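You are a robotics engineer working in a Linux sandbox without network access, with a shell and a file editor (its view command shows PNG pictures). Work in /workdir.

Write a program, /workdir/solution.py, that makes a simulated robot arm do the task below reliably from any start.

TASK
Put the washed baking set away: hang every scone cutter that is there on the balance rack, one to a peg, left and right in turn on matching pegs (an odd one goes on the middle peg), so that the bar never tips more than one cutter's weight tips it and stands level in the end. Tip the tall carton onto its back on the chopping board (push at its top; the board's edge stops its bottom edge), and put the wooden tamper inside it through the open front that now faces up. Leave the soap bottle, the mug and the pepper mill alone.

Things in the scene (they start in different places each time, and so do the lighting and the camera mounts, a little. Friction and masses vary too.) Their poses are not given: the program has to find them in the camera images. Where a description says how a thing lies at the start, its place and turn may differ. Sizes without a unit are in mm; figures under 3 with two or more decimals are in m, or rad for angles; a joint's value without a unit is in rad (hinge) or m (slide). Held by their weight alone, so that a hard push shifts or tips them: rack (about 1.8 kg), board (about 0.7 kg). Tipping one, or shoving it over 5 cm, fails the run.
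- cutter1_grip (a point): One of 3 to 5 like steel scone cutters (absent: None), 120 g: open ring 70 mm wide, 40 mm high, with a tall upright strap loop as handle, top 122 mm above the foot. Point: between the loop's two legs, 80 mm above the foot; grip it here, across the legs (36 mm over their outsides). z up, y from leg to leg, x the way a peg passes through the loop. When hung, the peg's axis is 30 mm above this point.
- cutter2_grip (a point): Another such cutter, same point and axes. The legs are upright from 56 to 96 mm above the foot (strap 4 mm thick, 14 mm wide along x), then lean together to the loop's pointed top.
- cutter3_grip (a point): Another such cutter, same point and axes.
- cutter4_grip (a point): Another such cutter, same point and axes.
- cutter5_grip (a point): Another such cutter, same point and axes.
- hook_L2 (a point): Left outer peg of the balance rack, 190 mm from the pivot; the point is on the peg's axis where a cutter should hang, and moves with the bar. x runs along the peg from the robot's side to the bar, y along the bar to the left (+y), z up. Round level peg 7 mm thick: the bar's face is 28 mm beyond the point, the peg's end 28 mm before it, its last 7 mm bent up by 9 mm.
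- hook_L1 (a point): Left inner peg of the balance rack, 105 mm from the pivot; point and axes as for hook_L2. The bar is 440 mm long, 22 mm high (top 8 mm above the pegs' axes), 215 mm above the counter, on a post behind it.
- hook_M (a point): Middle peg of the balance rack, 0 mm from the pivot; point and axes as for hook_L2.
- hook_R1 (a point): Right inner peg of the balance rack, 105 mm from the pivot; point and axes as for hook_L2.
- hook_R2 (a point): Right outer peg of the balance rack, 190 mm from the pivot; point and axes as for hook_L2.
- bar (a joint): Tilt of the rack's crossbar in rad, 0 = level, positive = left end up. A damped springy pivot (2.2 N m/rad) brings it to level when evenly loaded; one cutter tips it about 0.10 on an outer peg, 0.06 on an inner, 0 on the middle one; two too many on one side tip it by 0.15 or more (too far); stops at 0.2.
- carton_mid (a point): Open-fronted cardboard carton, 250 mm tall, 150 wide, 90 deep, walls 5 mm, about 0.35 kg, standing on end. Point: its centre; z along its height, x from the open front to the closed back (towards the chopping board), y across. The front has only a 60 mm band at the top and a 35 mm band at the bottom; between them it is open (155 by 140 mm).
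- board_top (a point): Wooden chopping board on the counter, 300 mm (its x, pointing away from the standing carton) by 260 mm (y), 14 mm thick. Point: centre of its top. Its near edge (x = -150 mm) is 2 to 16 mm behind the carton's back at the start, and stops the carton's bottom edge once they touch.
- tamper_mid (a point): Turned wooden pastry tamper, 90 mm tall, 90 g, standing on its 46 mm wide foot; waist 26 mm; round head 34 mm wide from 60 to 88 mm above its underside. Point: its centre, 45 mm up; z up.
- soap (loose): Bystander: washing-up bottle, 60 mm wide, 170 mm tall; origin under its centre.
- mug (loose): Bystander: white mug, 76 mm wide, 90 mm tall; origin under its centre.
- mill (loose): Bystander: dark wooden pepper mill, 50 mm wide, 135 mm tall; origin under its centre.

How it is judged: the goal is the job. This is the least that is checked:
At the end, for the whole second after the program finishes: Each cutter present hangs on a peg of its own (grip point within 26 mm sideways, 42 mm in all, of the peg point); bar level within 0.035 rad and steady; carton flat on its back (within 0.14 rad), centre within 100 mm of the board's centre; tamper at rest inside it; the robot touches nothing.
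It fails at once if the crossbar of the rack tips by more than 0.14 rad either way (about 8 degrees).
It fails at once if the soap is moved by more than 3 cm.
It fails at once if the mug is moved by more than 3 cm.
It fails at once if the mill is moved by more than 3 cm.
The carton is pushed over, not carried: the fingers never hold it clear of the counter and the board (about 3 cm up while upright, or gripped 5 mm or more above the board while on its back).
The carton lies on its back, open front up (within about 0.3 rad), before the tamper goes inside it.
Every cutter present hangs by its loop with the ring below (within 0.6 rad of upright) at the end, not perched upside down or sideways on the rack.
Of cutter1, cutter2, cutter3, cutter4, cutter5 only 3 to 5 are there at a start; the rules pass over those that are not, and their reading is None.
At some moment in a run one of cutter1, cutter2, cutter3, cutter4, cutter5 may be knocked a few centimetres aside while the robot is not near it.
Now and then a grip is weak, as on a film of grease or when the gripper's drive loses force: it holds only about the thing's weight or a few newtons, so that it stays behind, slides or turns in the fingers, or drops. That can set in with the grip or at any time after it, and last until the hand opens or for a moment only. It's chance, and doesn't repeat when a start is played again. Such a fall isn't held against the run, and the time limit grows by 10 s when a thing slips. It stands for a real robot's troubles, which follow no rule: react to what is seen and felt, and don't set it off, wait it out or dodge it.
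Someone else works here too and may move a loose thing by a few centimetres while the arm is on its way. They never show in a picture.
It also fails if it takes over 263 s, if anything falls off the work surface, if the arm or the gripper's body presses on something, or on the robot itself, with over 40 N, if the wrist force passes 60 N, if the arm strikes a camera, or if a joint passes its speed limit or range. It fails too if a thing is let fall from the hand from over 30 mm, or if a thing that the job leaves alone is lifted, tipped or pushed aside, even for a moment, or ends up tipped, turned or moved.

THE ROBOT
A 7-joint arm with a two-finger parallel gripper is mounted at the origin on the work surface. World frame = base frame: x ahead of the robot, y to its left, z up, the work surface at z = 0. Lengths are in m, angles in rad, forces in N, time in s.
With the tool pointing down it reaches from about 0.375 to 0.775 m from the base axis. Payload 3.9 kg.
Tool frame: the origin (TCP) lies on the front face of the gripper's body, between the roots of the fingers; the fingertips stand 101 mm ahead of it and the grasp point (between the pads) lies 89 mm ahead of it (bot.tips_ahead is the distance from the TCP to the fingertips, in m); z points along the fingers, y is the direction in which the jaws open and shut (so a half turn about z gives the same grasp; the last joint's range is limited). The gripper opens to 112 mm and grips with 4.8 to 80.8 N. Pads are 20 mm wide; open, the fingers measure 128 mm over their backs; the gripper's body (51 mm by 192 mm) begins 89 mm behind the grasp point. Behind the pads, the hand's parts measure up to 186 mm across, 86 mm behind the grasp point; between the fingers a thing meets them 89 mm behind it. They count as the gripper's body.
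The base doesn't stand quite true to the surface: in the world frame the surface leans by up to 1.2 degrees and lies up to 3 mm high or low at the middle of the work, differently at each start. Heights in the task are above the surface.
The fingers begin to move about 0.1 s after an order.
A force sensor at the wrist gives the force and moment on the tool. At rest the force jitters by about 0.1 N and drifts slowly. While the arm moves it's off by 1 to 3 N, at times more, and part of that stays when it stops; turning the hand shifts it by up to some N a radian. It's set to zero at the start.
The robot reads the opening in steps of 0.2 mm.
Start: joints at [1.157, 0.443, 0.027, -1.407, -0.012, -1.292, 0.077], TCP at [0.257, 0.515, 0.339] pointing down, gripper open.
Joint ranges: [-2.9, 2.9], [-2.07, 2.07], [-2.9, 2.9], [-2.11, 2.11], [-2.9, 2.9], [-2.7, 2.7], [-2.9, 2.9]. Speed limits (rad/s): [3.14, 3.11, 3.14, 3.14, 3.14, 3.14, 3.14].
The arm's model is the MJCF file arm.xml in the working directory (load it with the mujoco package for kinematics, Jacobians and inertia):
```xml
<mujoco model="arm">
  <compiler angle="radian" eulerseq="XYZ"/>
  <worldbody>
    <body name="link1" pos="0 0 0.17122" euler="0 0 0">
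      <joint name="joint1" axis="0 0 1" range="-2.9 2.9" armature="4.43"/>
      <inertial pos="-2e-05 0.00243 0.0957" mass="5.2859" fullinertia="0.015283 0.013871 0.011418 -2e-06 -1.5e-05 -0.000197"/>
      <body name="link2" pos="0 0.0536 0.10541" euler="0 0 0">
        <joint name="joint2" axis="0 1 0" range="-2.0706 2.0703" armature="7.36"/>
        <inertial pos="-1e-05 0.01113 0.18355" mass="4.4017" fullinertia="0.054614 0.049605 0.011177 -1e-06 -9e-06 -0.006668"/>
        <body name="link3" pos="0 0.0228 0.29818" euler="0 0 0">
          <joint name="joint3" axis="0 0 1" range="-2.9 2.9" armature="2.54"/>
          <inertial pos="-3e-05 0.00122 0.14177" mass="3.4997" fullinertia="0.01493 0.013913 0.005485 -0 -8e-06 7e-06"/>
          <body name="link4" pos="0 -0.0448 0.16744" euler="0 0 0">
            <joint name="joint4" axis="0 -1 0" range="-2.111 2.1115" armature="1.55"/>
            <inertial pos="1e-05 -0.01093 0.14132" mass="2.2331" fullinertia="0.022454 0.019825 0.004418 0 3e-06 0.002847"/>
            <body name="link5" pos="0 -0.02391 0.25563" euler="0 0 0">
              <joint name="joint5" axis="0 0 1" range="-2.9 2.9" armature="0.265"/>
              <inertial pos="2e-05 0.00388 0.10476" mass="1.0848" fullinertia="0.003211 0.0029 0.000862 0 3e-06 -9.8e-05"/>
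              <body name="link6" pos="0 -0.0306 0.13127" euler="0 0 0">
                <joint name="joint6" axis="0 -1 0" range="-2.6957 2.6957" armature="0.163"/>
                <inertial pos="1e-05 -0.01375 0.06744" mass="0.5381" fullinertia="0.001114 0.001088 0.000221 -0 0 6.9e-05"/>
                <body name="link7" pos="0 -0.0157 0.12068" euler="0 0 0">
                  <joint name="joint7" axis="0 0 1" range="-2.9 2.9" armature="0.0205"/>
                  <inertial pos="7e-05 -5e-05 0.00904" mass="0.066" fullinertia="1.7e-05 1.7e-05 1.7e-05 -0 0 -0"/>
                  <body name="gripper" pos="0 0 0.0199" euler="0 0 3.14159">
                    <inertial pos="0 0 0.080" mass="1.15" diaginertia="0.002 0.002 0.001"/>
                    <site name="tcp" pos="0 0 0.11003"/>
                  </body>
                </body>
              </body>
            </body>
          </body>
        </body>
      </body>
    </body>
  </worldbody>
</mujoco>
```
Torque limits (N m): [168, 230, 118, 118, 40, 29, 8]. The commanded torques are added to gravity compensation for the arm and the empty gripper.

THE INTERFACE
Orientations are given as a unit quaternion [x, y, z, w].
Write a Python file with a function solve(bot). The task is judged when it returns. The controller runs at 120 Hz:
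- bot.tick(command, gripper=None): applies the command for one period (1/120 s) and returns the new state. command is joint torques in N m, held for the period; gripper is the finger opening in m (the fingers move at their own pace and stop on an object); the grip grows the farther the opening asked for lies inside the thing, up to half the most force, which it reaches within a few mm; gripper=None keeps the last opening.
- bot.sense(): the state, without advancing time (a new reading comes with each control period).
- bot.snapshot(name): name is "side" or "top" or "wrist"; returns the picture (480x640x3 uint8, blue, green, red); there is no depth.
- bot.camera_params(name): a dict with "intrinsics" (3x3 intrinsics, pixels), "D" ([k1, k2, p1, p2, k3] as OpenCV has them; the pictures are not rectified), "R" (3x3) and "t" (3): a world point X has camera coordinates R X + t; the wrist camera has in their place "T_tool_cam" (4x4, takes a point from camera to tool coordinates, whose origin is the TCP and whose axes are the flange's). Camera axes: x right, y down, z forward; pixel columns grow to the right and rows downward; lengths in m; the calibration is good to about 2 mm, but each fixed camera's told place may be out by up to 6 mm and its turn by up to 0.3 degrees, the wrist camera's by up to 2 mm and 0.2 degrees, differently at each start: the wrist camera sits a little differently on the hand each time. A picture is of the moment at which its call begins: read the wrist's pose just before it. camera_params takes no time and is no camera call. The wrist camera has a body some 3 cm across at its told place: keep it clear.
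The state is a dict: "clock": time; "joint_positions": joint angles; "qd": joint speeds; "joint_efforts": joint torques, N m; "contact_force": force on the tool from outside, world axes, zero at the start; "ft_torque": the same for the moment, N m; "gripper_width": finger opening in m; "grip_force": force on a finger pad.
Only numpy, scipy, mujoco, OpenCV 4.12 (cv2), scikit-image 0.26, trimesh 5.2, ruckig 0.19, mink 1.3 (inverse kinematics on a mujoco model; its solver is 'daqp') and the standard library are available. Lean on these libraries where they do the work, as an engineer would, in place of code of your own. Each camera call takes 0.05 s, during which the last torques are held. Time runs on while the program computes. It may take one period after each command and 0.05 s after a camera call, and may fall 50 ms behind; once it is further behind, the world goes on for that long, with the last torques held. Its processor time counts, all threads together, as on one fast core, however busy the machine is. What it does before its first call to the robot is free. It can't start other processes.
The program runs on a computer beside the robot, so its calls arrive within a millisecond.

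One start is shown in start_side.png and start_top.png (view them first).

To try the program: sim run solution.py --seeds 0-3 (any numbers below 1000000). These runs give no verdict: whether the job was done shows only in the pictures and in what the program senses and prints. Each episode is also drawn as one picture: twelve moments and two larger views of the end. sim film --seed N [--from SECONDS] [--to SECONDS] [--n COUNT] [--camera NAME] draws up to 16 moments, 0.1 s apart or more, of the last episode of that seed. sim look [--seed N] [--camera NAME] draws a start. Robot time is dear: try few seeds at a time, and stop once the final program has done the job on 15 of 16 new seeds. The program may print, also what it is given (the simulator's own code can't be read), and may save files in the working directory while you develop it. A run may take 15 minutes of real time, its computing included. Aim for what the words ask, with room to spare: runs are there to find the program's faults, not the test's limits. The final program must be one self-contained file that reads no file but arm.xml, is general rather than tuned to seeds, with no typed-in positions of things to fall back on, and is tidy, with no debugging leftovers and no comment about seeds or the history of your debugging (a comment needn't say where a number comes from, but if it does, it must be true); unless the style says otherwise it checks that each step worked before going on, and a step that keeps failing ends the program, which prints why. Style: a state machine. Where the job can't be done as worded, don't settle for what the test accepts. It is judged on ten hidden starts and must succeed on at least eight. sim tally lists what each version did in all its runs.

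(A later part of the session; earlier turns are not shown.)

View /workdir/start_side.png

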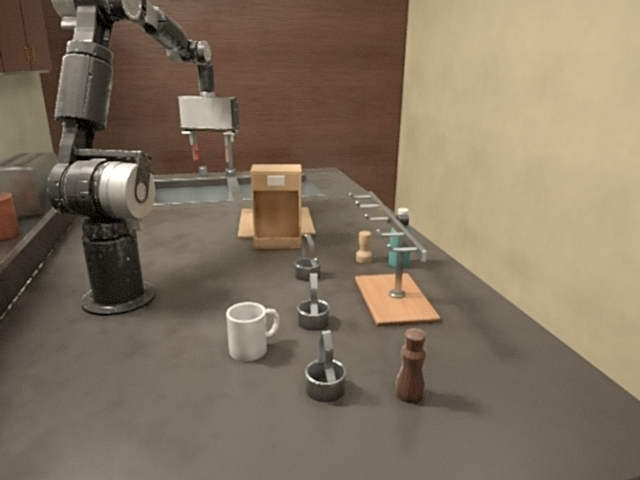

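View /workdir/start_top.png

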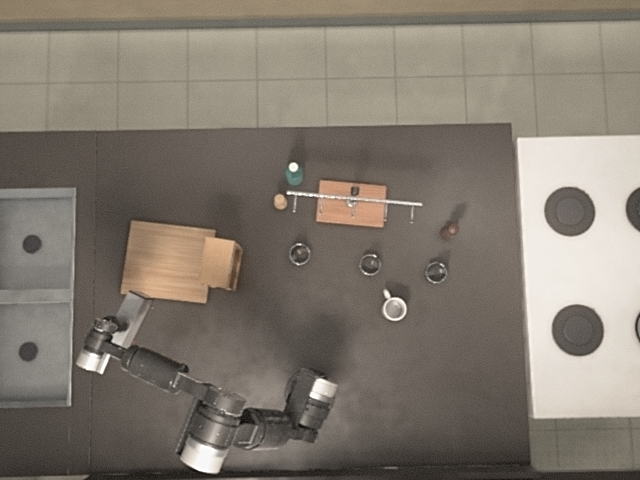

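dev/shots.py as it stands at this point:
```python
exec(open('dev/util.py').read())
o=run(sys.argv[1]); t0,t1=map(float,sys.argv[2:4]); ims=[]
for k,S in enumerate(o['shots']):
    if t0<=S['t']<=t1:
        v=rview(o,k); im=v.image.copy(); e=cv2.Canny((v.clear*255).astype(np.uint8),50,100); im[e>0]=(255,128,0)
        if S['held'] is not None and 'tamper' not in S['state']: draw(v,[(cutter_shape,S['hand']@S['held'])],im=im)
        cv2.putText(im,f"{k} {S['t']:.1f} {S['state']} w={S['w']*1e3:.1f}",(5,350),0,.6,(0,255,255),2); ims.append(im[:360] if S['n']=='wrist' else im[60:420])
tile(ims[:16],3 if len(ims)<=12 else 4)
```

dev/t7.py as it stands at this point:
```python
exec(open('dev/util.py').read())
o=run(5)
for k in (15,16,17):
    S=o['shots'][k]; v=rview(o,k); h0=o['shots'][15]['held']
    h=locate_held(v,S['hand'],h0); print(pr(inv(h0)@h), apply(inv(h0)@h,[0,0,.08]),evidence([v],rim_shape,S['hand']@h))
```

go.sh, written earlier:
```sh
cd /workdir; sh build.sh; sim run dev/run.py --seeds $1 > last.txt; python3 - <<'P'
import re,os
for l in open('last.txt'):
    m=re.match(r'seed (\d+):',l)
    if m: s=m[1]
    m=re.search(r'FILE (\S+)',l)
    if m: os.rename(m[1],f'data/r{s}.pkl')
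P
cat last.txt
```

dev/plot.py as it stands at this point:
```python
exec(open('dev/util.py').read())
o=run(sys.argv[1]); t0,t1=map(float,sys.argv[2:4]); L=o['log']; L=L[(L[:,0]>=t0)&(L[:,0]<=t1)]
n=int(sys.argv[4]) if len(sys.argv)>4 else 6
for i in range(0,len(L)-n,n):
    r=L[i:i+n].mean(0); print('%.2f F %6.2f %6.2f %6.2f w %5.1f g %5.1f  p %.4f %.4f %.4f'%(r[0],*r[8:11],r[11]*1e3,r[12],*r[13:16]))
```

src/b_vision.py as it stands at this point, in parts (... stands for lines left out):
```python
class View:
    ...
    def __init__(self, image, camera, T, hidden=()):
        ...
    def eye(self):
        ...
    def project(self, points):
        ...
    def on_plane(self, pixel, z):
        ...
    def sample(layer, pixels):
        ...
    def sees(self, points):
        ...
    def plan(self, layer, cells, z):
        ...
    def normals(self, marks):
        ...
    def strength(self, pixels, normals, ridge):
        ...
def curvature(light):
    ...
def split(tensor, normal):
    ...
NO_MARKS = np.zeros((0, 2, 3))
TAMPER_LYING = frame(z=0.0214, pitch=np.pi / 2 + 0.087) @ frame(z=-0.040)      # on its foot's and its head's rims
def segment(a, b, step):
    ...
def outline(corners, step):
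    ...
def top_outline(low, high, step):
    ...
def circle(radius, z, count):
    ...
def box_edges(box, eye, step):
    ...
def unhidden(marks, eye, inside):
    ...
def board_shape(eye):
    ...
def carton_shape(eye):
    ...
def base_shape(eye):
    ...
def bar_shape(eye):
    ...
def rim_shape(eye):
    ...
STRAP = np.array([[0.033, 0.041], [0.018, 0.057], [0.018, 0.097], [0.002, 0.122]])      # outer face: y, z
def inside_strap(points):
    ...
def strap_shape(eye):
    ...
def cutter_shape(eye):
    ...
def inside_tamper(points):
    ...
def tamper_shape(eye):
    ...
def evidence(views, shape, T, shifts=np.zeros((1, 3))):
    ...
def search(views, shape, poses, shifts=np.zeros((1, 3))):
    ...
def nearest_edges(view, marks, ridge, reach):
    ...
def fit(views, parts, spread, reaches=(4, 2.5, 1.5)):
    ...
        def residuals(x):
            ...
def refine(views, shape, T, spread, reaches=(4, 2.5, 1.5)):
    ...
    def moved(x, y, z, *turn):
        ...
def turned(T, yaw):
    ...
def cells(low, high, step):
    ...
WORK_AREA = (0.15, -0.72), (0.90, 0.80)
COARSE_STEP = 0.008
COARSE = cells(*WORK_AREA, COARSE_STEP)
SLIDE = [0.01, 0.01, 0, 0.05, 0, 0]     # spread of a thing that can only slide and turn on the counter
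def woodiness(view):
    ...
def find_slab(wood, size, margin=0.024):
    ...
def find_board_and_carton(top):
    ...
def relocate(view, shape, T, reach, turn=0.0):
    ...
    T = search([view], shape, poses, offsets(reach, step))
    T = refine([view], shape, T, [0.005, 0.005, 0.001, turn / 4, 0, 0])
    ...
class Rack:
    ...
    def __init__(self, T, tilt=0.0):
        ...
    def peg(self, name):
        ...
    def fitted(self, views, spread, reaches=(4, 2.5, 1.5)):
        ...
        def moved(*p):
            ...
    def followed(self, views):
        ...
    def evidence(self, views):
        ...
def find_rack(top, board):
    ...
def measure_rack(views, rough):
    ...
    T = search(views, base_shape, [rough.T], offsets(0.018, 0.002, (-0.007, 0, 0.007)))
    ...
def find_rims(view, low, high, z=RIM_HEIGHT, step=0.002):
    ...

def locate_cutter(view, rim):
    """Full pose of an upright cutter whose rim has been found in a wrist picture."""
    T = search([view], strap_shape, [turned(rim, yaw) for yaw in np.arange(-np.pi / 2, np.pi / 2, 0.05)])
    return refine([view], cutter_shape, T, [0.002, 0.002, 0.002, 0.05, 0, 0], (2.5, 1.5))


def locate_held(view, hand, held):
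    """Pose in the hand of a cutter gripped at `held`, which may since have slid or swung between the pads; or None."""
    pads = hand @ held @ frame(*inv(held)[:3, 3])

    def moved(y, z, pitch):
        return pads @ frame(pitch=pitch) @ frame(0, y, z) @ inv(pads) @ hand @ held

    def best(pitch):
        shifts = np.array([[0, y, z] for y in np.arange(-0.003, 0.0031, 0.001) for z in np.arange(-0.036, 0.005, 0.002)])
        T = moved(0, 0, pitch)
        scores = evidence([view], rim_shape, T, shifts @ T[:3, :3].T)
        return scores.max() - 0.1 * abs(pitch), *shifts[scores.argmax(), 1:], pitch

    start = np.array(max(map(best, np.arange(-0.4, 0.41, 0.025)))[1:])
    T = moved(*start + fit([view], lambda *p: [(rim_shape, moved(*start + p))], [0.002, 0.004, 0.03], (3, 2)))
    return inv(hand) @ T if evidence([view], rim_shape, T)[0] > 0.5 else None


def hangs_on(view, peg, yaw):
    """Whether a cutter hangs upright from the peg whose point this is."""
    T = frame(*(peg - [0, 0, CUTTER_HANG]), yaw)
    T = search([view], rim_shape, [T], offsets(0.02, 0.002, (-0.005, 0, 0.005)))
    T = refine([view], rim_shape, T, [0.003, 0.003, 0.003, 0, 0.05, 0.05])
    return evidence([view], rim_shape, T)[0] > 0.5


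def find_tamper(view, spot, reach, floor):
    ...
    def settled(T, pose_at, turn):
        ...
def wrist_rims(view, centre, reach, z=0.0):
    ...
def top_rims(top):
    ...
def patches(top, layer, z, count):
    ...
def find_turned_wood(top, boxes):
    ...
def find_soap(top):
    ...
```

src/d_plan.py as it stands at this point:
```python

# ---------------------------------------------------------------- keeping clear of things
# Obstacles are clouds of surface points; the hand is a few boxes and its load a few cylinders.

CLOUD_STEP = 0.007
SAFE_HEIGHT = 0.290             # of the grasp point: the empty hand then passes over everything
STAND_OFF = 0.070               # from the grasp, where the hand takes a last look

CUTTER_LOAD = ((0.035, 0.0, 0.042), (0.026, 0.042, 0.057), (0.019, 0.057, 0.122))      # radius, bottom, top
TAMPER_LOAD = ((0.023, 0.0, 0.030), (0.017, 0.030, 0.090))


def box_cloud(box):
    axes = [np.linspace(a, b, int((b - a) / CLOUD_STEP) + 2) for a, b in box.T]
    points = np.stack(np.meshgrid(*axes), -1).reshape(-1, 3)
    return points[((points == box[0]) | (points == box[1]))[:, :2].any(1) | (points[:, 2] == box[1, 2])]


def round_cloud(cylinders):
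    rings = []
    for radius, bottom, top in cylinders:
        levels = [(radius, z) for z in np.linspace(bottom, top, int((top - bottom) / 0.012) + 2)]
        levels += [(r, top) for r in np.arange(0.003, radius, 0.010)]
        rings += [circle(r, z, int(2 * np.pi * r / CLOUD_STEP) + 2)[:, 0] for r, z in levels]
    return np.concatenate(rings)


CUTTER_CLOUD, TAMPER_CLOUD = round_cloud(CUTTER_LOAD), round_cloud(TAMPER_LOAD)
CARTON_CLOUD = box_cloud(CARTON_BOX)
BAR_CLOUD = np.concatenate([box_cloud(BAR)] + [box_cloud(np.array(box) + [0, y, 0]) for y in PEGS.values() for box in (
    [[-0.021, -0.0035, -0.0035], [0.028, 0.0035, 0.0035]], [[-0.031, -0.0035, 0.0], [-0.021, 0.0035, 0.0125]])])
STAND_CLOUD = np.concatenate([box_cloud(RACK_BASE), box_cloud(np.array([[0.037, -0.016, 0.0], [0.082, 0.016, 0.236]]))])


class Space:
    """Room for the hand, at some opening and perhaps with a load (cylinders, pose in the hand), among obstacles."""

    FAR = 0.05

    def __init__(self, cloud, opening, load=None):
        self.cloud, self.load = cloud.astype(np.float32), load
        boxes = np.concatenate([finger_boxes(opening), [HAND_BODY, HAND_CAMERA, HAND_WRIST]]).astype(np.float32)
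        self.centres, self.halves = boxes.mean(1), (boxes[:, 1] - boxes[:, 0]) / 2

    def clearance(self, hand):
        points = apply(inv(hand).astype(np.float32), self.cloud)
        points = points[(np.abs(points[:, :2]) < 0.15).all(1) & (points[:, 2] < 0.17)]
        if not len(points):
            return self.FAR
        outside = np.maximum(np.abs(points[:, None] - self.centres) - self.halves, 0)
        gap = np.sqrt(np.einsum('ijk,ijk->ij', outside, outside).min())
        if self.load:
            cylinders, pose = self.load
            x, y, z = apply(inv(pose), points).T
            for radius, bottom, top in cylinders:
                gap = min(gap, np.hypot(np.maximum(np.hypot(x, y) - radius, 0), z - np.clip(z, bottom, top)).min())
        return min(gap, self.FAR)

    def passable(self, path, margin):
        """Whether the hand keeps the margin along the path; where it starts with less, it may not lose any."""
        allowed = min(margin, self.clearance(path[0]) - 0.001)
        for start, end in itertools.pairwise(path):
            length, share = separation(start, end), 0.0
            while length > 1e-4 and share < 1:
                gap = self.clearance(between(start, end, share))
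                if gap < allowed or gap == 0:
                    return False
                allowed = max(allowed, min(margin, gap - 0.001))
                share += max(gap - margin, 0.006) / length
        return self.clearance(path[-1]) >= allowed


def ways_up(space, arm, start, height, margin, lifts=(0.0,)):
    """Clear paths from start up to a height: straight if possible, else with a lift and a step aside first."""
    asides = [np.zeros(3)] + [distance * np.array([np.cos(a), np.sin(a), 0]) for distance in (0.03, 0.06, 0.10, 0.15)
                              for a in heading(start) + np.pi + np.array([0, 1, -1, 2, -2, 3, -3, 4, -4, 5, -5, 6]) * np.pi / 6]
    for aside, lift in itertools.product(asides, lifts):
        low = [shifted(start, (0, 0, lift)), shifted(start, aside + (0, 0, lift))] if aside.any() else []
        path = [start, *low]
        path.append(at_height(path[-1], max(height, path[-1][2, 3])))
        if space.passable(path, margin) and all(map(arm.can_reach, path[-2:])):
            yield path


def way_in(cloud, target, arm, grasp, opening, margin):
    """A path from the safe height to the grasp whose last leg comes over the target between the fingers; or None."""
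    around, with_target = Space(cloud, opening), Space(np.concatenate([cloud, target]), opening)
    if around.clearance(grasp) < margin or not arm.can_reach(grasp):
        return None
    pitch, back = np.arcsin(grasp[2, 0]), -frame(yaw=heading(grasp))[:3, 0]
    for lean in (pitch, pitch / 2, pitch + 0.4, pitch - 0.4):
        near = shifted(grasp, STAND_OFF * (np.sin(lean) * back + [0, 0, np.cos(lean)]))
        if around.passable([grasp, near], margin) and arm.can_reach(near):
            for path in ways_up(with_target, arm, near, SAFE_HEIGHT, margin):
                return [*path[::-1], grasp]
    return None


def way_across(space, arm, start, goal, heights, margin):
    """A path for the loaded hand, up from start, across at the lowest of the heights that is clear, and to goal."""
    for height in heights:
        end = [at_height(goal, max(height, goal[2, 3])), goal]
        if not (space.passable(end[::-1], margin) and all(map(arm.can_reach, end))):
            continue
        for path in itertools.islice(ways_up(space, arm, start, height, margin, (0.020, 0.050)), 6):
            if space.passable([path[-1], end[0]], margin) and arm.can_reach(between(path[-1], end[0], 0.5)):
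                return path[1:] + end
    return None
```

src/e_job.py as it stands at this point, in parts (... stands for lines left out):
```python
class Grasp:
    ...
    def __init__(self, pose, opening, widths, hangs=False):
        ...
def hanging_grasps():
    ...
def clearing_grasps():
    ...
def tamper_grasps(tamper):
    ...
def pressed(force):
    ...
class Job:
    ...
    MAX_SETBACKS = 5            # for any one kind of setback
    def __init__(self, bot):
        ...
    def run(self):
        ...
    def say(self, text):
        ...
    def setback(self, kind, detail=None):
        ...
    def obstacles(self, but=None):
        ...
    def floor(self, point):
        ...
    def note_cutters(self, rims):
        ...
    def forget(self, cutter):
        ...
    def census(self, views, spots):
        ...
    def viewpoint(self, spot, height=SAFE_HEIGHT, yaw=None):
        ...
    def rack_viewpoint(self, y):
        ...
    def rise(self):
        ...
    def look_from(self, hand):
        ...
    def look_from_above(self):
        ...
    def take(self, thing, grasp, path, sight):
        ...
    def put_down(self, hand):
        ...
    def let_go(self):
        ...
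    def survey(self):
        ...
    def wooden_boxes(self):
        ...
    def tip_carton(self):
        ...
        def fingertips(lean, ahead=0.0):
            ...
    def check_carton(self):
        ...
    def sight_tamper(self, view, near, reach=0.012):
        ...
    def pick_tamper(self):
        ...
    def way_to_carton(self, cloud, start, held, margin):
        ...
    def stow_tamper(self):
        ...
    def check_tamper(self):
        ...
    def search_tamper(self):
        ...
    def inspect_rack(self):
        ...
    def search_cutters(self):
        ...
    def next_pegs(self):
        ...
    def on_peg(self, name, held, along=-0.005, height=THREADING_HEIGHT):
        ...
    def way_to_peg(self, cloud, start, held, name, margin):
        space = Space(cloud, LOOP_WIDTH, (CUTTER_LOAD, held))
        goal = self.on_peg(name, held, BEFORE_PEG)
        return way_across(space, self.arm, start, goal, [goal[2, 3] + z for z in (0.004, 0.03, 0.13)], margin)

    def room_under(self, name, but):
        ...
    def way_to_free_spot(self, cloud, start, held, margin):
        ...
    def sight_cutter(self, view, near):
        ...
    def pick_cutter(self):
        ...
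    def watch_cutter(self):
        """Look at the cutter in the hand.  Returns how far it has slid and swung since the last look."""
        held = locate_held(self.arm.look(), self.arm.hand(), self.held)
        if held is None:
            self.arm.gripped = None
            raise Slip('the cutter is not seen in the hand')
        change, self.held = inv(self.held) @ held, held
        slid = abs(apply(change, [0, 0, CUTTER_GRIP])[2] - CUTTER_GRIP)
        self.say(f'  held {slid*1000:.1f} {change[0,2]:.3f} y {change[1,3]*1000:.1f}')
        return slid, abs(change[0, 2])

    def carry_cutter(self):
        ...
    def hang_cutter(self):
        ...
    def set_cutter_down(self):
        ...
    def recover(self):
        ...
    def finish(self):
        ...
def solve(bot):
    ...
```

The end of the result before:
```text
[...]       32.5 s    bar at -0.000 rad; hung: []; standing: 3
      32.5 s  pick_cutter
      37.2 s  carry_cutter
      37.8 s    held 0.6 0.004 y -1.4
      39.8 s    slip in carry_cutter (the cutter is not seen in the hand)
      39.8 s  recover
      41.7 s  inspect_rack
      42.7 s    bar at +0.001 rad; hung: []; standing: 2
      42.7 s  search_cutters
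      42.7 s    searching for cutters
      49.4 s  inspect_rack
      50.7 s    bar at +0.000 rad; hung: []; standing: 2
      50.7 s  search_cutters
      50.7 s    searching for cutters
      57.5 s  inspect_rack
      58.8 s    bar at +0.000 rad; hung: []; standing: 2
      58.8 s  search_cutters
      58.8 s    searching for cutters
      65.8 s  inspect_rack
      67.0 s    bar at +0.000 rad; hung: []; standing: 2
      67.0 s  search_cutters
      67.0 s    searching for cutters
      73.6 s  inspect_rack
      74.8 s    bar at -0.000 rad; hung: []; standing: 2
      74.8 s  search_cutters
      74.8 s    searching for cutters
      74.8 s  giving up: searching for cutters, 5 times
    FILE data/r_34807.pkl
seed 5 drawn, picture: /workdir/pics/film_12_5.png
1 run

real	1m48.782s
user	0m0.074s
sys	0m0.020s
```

```bash
cd /workdir; python3 dev/shots.py 5 37 50; python3 dev/plot.py 5 37.8 41 12
```

View /workdir/m.png

```text
37.89 F   2.87  -1.31  -2.21 w  35.8 g  40.4  p 0.5319 -0.0150 0.0979
37.99 F   2.96  -0.97  -1.95 w  35.8 g  40.4  p 0.5319 -0.0150 0.1036
38.09 F   2.29  -1.36  -2.78 w  35.9 g  15.2  p 0.5319 -0.0150 0.1187
38.19 F   2.27  -2.25  -2.18 w  35.8 g  35.5  p 0.5319 -0.0150 0.1417
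38.29 F   4.10  -2.68  -1.34 w  35.8 g  40.4  p 0.5319 -0.0150 0.1667
38.39 F   4.06  -2.06  -1.12 w  35.8 g  40.4  p 0.5319 -0.0150 0.1907
38.49 F   3.15  -2.28  -0.33 w  35.8 g  40.4  p 0.5319 -0.0150 0.2083
38.59 F   2.71  -2.41  -0.36 w  35.8 g  40.4  p 0.5319 -0.0150 0.2164
38.69 F   2.72  -1.79  -1.46 w  35.8 g  40.4  p 0.5319 -0.0150 0.2176
38.79 F   2.52  -1.12  -1.43 w  35.8 g  40.4  p 0.5318 -0.0156 0.2176
38.89 F   2.60  -1.07  -1.69 w  35.8 g  40.4  p 0.5314 -0.0200 0.2176
38.99 F   2.74  -0.64  -1.62 w  35.8 g  40.4  p 0.5303 -0.0304 0.2176
39.09 F   2.37  -2.25  -0.57 w  35.8 g  40.4  p 0.5290 -0.0444 0.2176
39.19 F   1.89  -2.17  -0.42 w  35.8 g  40.4  p 0.5278 -0.0564 0.2176
39.29 F   2.57  -1.81  -0.77 w  35.8 g  40.4  p 0.5271 -0.0628 0.2176
39.39 F   2.39  -1.00  -1.10 w  35.8 g  40.4  p 0.5270 -0.0642 0.2176
39.49 F   2.26  -0.98  -0.60 w  35.8 g  40.4  p 0.5270 -0.0642 0.2172
39.59 F   2.80  -0.59  -1.28 w  35.8 g  40.4  p 0.5270 -0.0642 0.2146
39.69 F   2.40  -0.84  -1.08 w  35.8 g  40.4  p 0.5270 -0.0642 0.2136
39.80 F   2.28  -0.95  -1.23 w  35.8 g  40.4  p 0.5270 -0.0642 0.2136
39.94 F   2.36  -0.93  -1.11 w  35.8 g  40.4  p 0.5270 -0.0642 0.2136
40.04 F   2.32  -0.97  -1.13 w  35.8 g  40.4  p 0.5270 -0.0642 0.2136
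40.14 F   2.36  -0.97  -1.16 w  35.8 g  40.4  p 0.5270 -0.0642 0.2136
40.24 F   2.37  -0.97  -1.17 w  35.8 g  40.4  p 0.5270 -0.0642 0.2136
40.35 F   2.32  -1.11  -1.12 w  35.8 g  40.4  p 0.5270 -0.0642 0.2136
40.49 F   2.31  -0.99  -0.80 w  36.0 g  28.0  p 0.5270 -0.0642 0.2136
40.59 F   2.43  -0.99   0.12 w  42.3 g   0.0  p 0.5270 -0.0642 0.2136
40.69 F   2.52  -0.87   0.11 w  53.5 g   0.0  p 0.5270 -0.0642 0.2136
40.79 F   2.43  -1.03   0.12 w  59.1 g   0.0  p 0.5270 -0.0642 0.2136
40.89 F   2.44  -1.05   0.17 w  59.9 g   0.0  p 0.5270 -0.0642 0.2136
```

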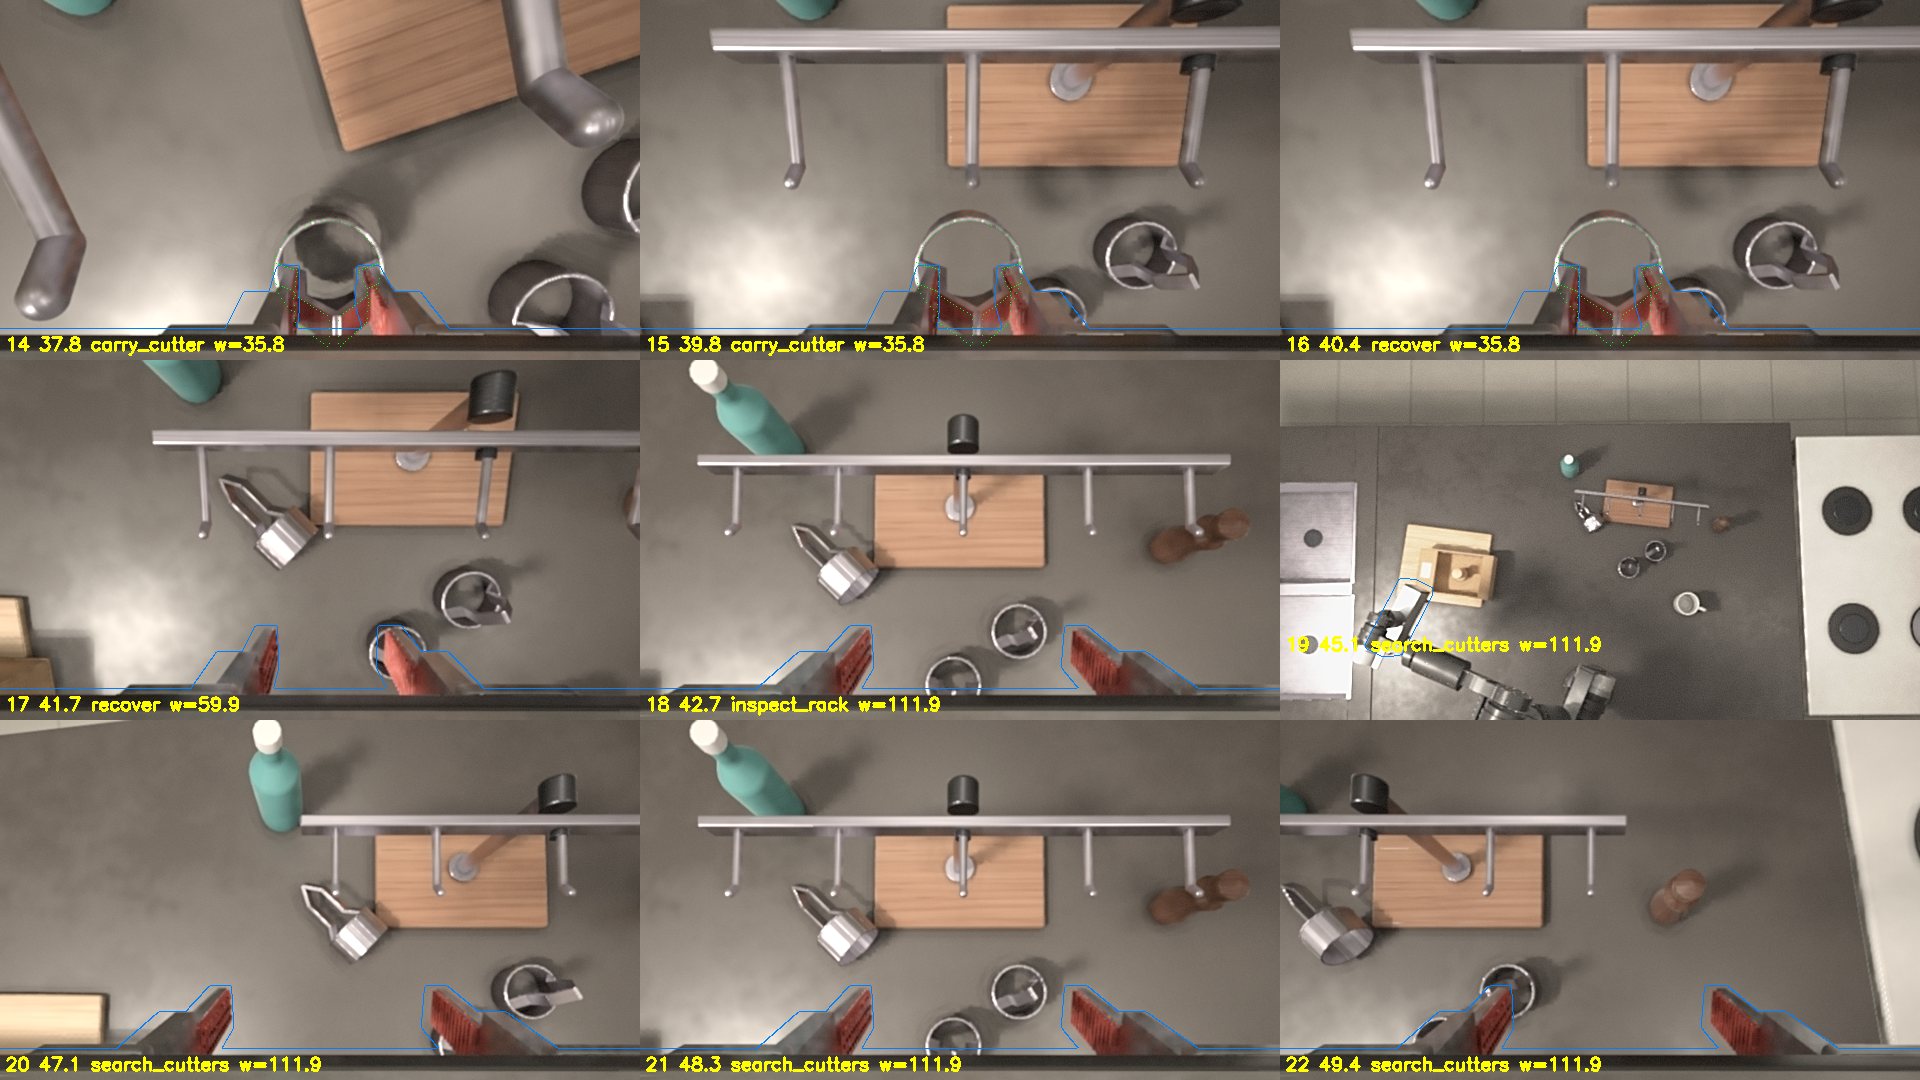

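```bash
cd /workdir; python3 dev/plot.py 5 38.0 38.25 1; cat > dev/t8.py <<'E'
exec(open('dev/util.py').read())
o=run(5); ims=[]
for k,c in ((17,(270,165)),(18,(195,205)),(20,(345,200)),(22,(45,205))):
    v=rview(o,k); ims.append(cv2.resize(cv2.getRectSubPix(v.image,(120,120),c),None,fx=4,fy=4,interpolation=cv2.INTER_CUBIC))
for k in (14,15):
    v=rview(o,k); ims.append(cv2.resize(cv2.getRectSubPix(v.image,(160,160),(330,270)),None,fx=3,fy=3,interpolation=cv2.INTER_CUBIC))
    S=o['shots'][k]; print(evidence([v],rim_shape,S['hand']@S['held']), v.sees(apply(S['hand']@S['held'],rim_shape(0)[1][:,0])).sum())
tile(ims,3)
E
python3 dev/t8.py; sim film --seed 5 --from 40.4 --to 41.9 --n 12 --camera side
```

View /workdir/m.png

```text
38.00 F   3.13  -0.28  -1.87 w  35.8 g  40.4  p 0.5319 -0.0150 0.1046
38.01 F   2.34  -0.43  -1.95 w  35.8 g  40.4  p 0.5319 -0.0150 0.1055
38.02 F   2.32  -1.11  -2.11 w  35.8 g  40.4  p 0.5319 -0.0150 0.1066
38.02 F   2.30  -1.10  -2.35 w  35.8 g  40.4  p 0.5319 -0.0150 0.1077
38.03 F   2.04  -2.33  -2.88 w  35.8 g  40.9  p 0.5319 -0.0150 0.1089
38.04 F   1.89  -1.68  -2.84 w  35.8 g  30.2  p 0.5319 -0.0150 0.1102
38.05 F   1.90  -1.63  -2.66 w  35.9 g  22.7  p 0.5319 -0.0150 0.1115
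38.06 F   2.27  -0.30  -2.96 w  35.9 g  18.2  p 0.5319 -0.0150 0.1129
38.07 F   3.01  -0.86  -3.45 w  35.9 g  15.6  p 0.5319 -0.0150 0.1144
38.08 F   2.43  -0.06  -3.93 w  35.9 g  14.0  p 0.5319 -0.0150 0.1159
38.08 F   2.00  -0.91  -3.57 w  35.9 g  12.9  p 0.5319 -0.0150 0.1175
38.09 F   2.11  -1.06  -3.71 w  35.9 g  12.2  p 0.5319 -0.0150 0.1192
38.10 F   2.39  -1.64  -2.48 w  35.9 g  11.8  p 0.5319 -0.0150 0.1209
38.11 F   2.16  -1.59  -2.57 w  35.9 g  11.5  p 0.5319 -0.0150 0.1227
38.12 F   2.58  -1.48  -1.98 w  35.9 g  11.3  p 0.5319 -0.0150 0.1246
38.12 F   2.20  -2.30  -1.87 w  35.9 g  11.1  p 0.5319 -0.0150 0.1265
38.13 F   2.55  -2.77  -1.34 w  35.9 g  11.0  p 0.5319 -0.0150 0.1284
38.14 F   1.97  -2.25  -2.12 w  35.9 g  11.0  p 0.5319 -0.0150 0.1304
38.15 F   1.67  -2.33  -1.81 w  35.9 g  10.9  p 0.5319 -0.0150 0.1324
38.16 F   1.79  -1.68  -2.94 w  35.8 g  40.6  p 0.5319 -0.0150 0.1344
38.17 F   1.73  -2.31  -2.60 w  35.8 g  40.4  p 0.5319 -0.0150 0.1365
38.17 F   2.10  -2.23  -2.40 w  35.8 g  40.4  p 0.5319 -0.0150 0.1386
38.18 F   2.73  -1.73  -2.84 w  35.8 g  40.4  p 0.5319 -0.0150 0.1407
38.19 F   2.53  -1.83  -2.65 w  35.8 g  40.4  p 0.5319 -0.0150 0.1427
38.20 F   2.03  -1.33  -2.34 w  35.8 g  40.4  p 0.5319 -0.0150 0.1448
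38.21 F   3.04  -2.37  -2.39 w  35.8 g  40.4  p 0.5319 -0.0150 0.1469
38.22 F   2.88  -2.88  -1.94 w  35.8 g  40.4  p 0.5319 -0.0150 0.1490
38.23 F   2.08  -3.42  -1.76 w  35.8 g  40.4  p 0.5319 -0.0150 0.1511
38.23 F   2.68  -2.62  -0.31 w  35.8 g  40.4  p 0.5319 -0.0150 0.1532
38.24 F   2.66  -2.35   0.06 w  35.8 g  40.4  p 0.5319 -0.0150 0.1552
[0.2291] 41
[0.3465] 39
picture: /workdir/pics/part_0_5.png
```

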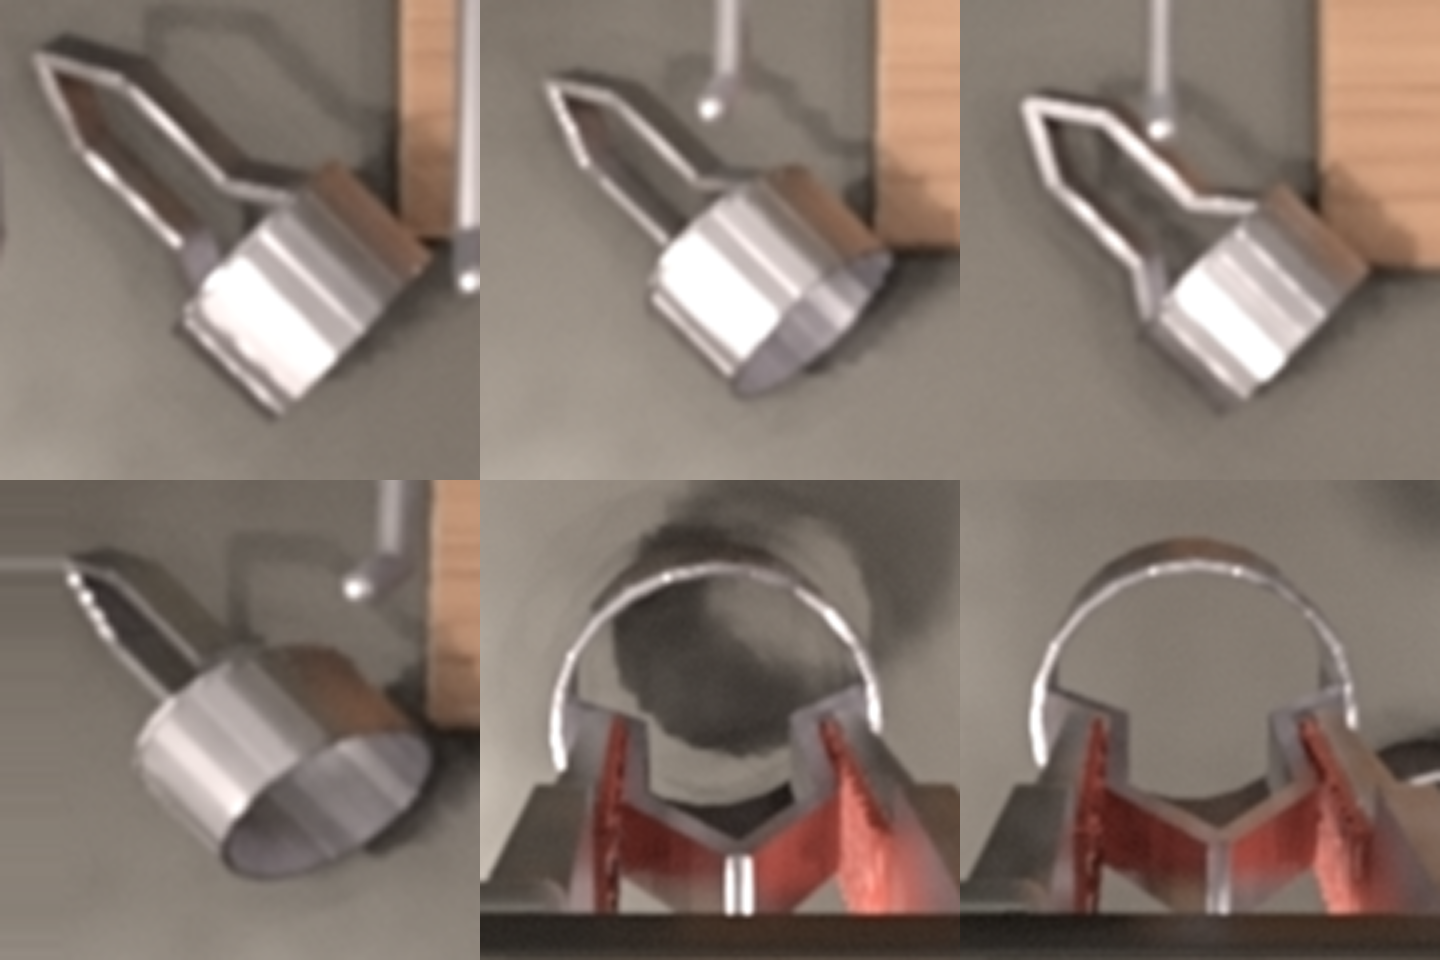

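View /workdir/pics/part_0_5.png

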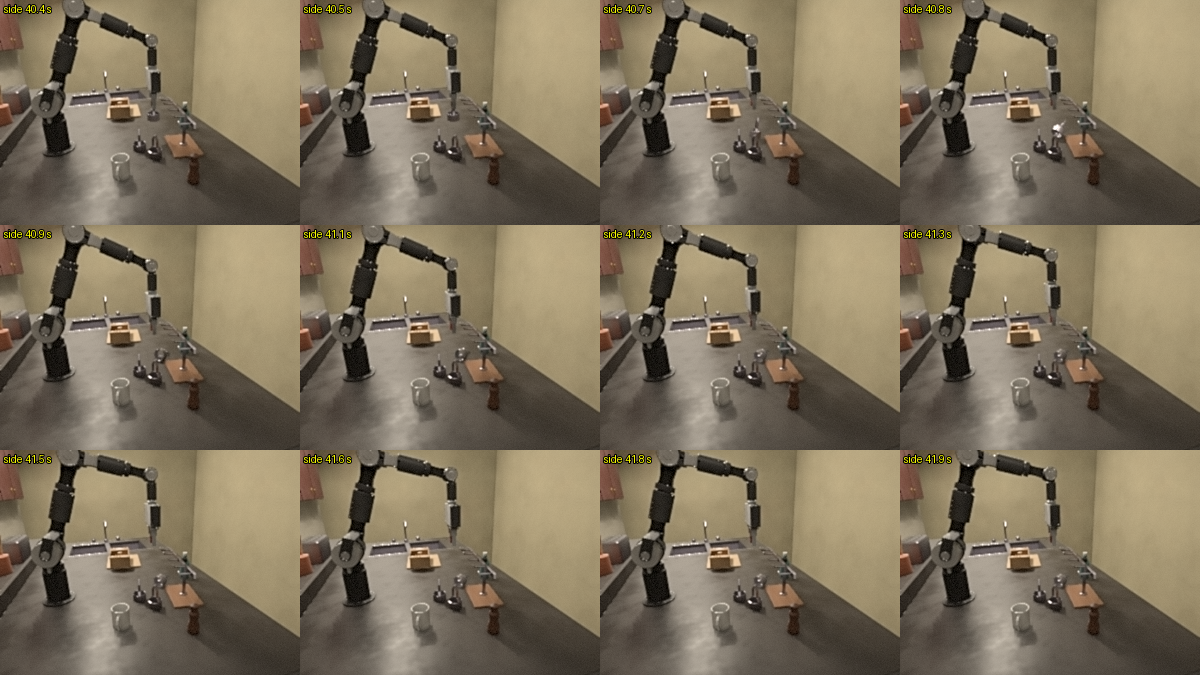

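```bash
cd /workdir; python3 - <<'E'
s=open('src/b_vision.py').read()
a=s.index("def locate_held"); b=s.index("def hangs_on")
s=s[:a]+'''def locate_held(view, hand, held):
    """Pose in the hand of a cutter gripped at `held`, which may since have slid or swung between the pads; or None."""
    pads = hand @ held @ frame(*inv(held)[:3, 3])

    def moved(y, z, pitch):
        return pads @ frame(pitch=pitch) @ frame(0, y, z) @ inv(pads) @ hand @ held

    def best(pitch):
        shifts = np.array([[0, y, z] for y in np.arange(-0.003, 0.0031, 0.0006) for z in np.arange(-0.036, 0.005, 0.0015)])
        T = moved(0, 0, pitch)
        scores = evidence([view], rim_shape, T, shifts @ T[:3, :3].T) - 0.1 * abs(pitch) - np.abs(shifts[:, 2])
        return scores.max(), *shifts[scores.argmax(), 1:], pitch

    start = np.array(max(map(best, np.arange(-0.4, 0.41, 0.02)))[1:])
    T = moved(*start + fit([view], lambda *p: [(rim_shape, moved(*start + p))], [0.002, 0.004, 0.03], (3, 2)))
    return inv(hand) @ T if evidence([view], rim_shape, T)[0] > 0.25 else None


'''+s[b:]
open('src/b_vision.py','w').write(s)
s=open('src/d_plan.py').read()
s=s.replace("end = [at_height(goal, max(height, goal[2, 3])), goal]","end = [at_height(goal, height), goal]")
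s=s.replace("if not (space.passable(end[::-1], margin) and all(map(arm.can_reach, end))):","if not (space.clearance(goal) > 0.003 and space.passable(end[::-1], margin) and all(map(arm.can_reach, end))):")
open('src/d_plan.py','w').write(s)
s=open('src/e_job.py').read()
s=s.replace('''        if held is None:
            self.arm.gripped = None
            raise Slip('the cutter is not seen in the hand')
''','''        if held is None:
            self.say('  NOT SEEN')
            return 0.0, 0.0
''')
s=s.replace('''        return way_across(space, self.arm, start, goal, [goal[2, 3] + z for z in (0.004, 0.03, 0.13)], margin)
''','''        lift = start[2, 3] - (start @ held)[2, 3]
        heights = [lift + 0.018, lift + 0.055, goal[2, 3], goal[2, 3] + 0.03, lift + 0.26]       # low, so that a fall is short
        return way_across(space, self.arm, start, goal, heights, margin)
''')
open('src/e_job.py','w').write(s)
E
cat > dev/t7.py <<'E'
exec(open('dev/util.py').read())
o=run(5)
for k in (14,15,16):
    S=o['shots'][k]; v=rview(o,k); h0=o['shots'][14]['held']
    t=time.time();h=locate_held(v,S['hand'],h0); print(pr(inv(h0)@h), apply(inv(h0)@h,[0,0,.08]),evidence([v],rim_shape,S['hand']@h),evidence([v],strap_shape,S['hand']@h),time.time()-t)
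E
python3 dev/t7.py; cp data/r5.pkl data/rtop5.pkl; time sh go.sh 5-6
```

```text
[-0.0004 -0.0014 -0.0011 -0.      0.0049 -0.    ] [-0.     -0.0014  0.0789] [0.5548] [0.3333] 0.15900516510009766
[ 0.001  -0.0013 -0.0024 -0.     -0.0127 -0.    ] [ 0.     -0.0013  0.0776] [0.501] [0.2757] 0.15960979461669922
[ 0.001  -0.0012 -0.0024  0.     -0.0126  0.    ] [ 0.     -0.0012  0.0776] [0.5029] [0.2711] 0.2524871826171875
seed 5: ran (72.58 s, 2.83 s of it while the program computed)
  peaks (forces smoothed over 0.04 s; joint_speed as a share of its limit): {'wrist_N': 2.62, 'joint_speed': 0.57}; upsets: ['cutter5 knocked at 54.2 s']
  printed:
       0.0 s  survey
       6.3 s    3 cutters
       6.3 s  tip_carton
      12.8 s  check_carton
      14.1 s  pick_tamper
      20.1 s  stow_tamper
      27.1 s  check_tamper
      29.6 s  inspect_rack
      32.1 s    bar at -0.000 rad; hung: []; standing: 3
      32.1 s  pick_cutter
      36.7 s  carry_cutter
      37.3 s    held 0.1 0.005 y -1.4
      39.2 s    held 0.5 -0.004 y 0.0
      39.2 s  hang_cutter
      40.7 s    NOT SEEN
      43.5 s  inspect_rack
      45.0 s    bar at -0.056 rad; hung: ['L1']; standing: 2
      45.0 s  pick_cutter
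      49.6 s  carry_cutter
      50.2 s    held 2.8 -0.009 y -1.1
      52.2 s    held 2.0 0.006 y -0.2
      52.2 s  hang_cutter
      53.8 s    NOT SEEN
      56.5 s  inspect_rack
      58.0 s    bar at +0.000 rad; hung: ['L1', 'R1']; standing: 1
      58.0 s  pick_cutter
      62.3 s  carry_cutter
      62.9 s    held 1.1 0.002 y -1.3
      64.6 s    held 1.2 0.001 y -0.0
      64.6 s  hang_cutter
      66.1 s    NOT SEEN
      68.8 s  inspect_rack
      70.2 s    bar at +0.001 rad; hung: ['L1', 'M', 'R1']; standing: 0
      70.2 s  finish
      71.3 s  done
    FILE data/r_34807.pkl
seed 6: ran (110.87 s, 4.26 s of it while the program computed)
  peaks (forces smoothed over 0.04 s; joint_speed as a share of its limit): {'wrist_N': 10.39, 'joint_speed': 0.57}; upsets: ['cutter1 knocked at 19.1 s']
  printed:
       0.0 s  survey
       8.3 s    5 cutters
       8.3 s  tip_carton
      14.7 s  check_carton
      16.0 s  pick_tamper
      21.1 s  stow_tamper
      21.5 s    slip in stow_tamper (the fingers closed further)
      21.5 s  recover
      23.8 s  search_tamper
      23.8 s    searching for the tamper
      24.5 s  pick_tamper
      28.3 s  stow_tamper
      34.0 s  check_tamper
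      35.6 s  inspect_rack
      37.4 s    bar at -0.001 rad; hung: []; standing: 5
      37.4 s  pick_cutter
      42.0 s  carry_cutter
      42.6 s    held 0.9 0.018 y -1.7
      46.0 s    held 0.0 -0.002 y 0.2
      46.0 s  hang_cutter
      47.5 s    held 1.4 -0.006 y -0.1
      50.2 s  inspect_rack
      51.7 s    bar at -0.054 rad; hung: ['L1']; standing: 4
      51.7 s  pick_cutter
      56.0 s  carry_cutter
      56.6 s    held 0.6 0.005 y -1.5
      58.4 s    held 1.7 0.000 y 0.1
      58.4 s  hang_cutter
      60.1 s    held 3.7 0.017 y 0.1
      63.1 s  inspect_rack
      64.5 s    bar at -0.000 rad; hung: ['L1', 'R1']; standing: 3
      64.5 s  pick_cutter
      69.5 s  carry_cutter
      70.1 s    held 0.8 0.006 y -1.3
      74.2 s    held 0.1 -0.002 y -0.2
      74.2 s  hang_cutter
      75.7 s    held 2.5 0.006 y 0.2
      76.9 s    NOT SEEN
      77.5 s    NOT SEEN
      79.6 s  inspect_rack
      81.3 s    bar at -0.098 rad; hung: ['L1', 'L2', 'R1']; standing: 2
      81.3 s  pick_cutter
      85.9 s  carry_cutter
      86.5 s    held 0.1 -0.002 y -1.1
      89.4 s    held 0.5 0.003 y -0.0
      89.4 s  hang_cutter
      90.9 s    held 3.5 0.018 y 0.1
      92.2 s    held 3.6 -0.020 y -0.1
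      92.7 s    held 0.6 -0.007 y -0.0
      94.9 s  inspect_rack
      96.5 s    bar at +0.005 rad; hung: ['L1', 'L2', 'R1', 'R2']; standing: 1
      96.5 s  pick_cutter
     100.9 s  carry_cutter
     101.5 s    held 0.9 0.007 y -1.3
     103.5 s    held 0.1 -0.001 y -0.1
     103.5 s  hang_cutter
     105.0 s    held 32.3 0.102 y 2.8
     107.5 s  inspect_rack
     108.4 s    bar at +0.006 rad; hung: ['L1', 'L2', 'M', 'R1', 'R2']; standing: 0
     108.4 s  finish
     109.6 s  done
    FILE data/r_59610.pkl
seed 5 drawn, picture: /workdir/pics/film_14_5.png
seed 6 drawn, picture: /workdir/pics/film_14_6.png
2 run

real	4m52.602s
user	0m0.126s
sys	0m0.049s
```

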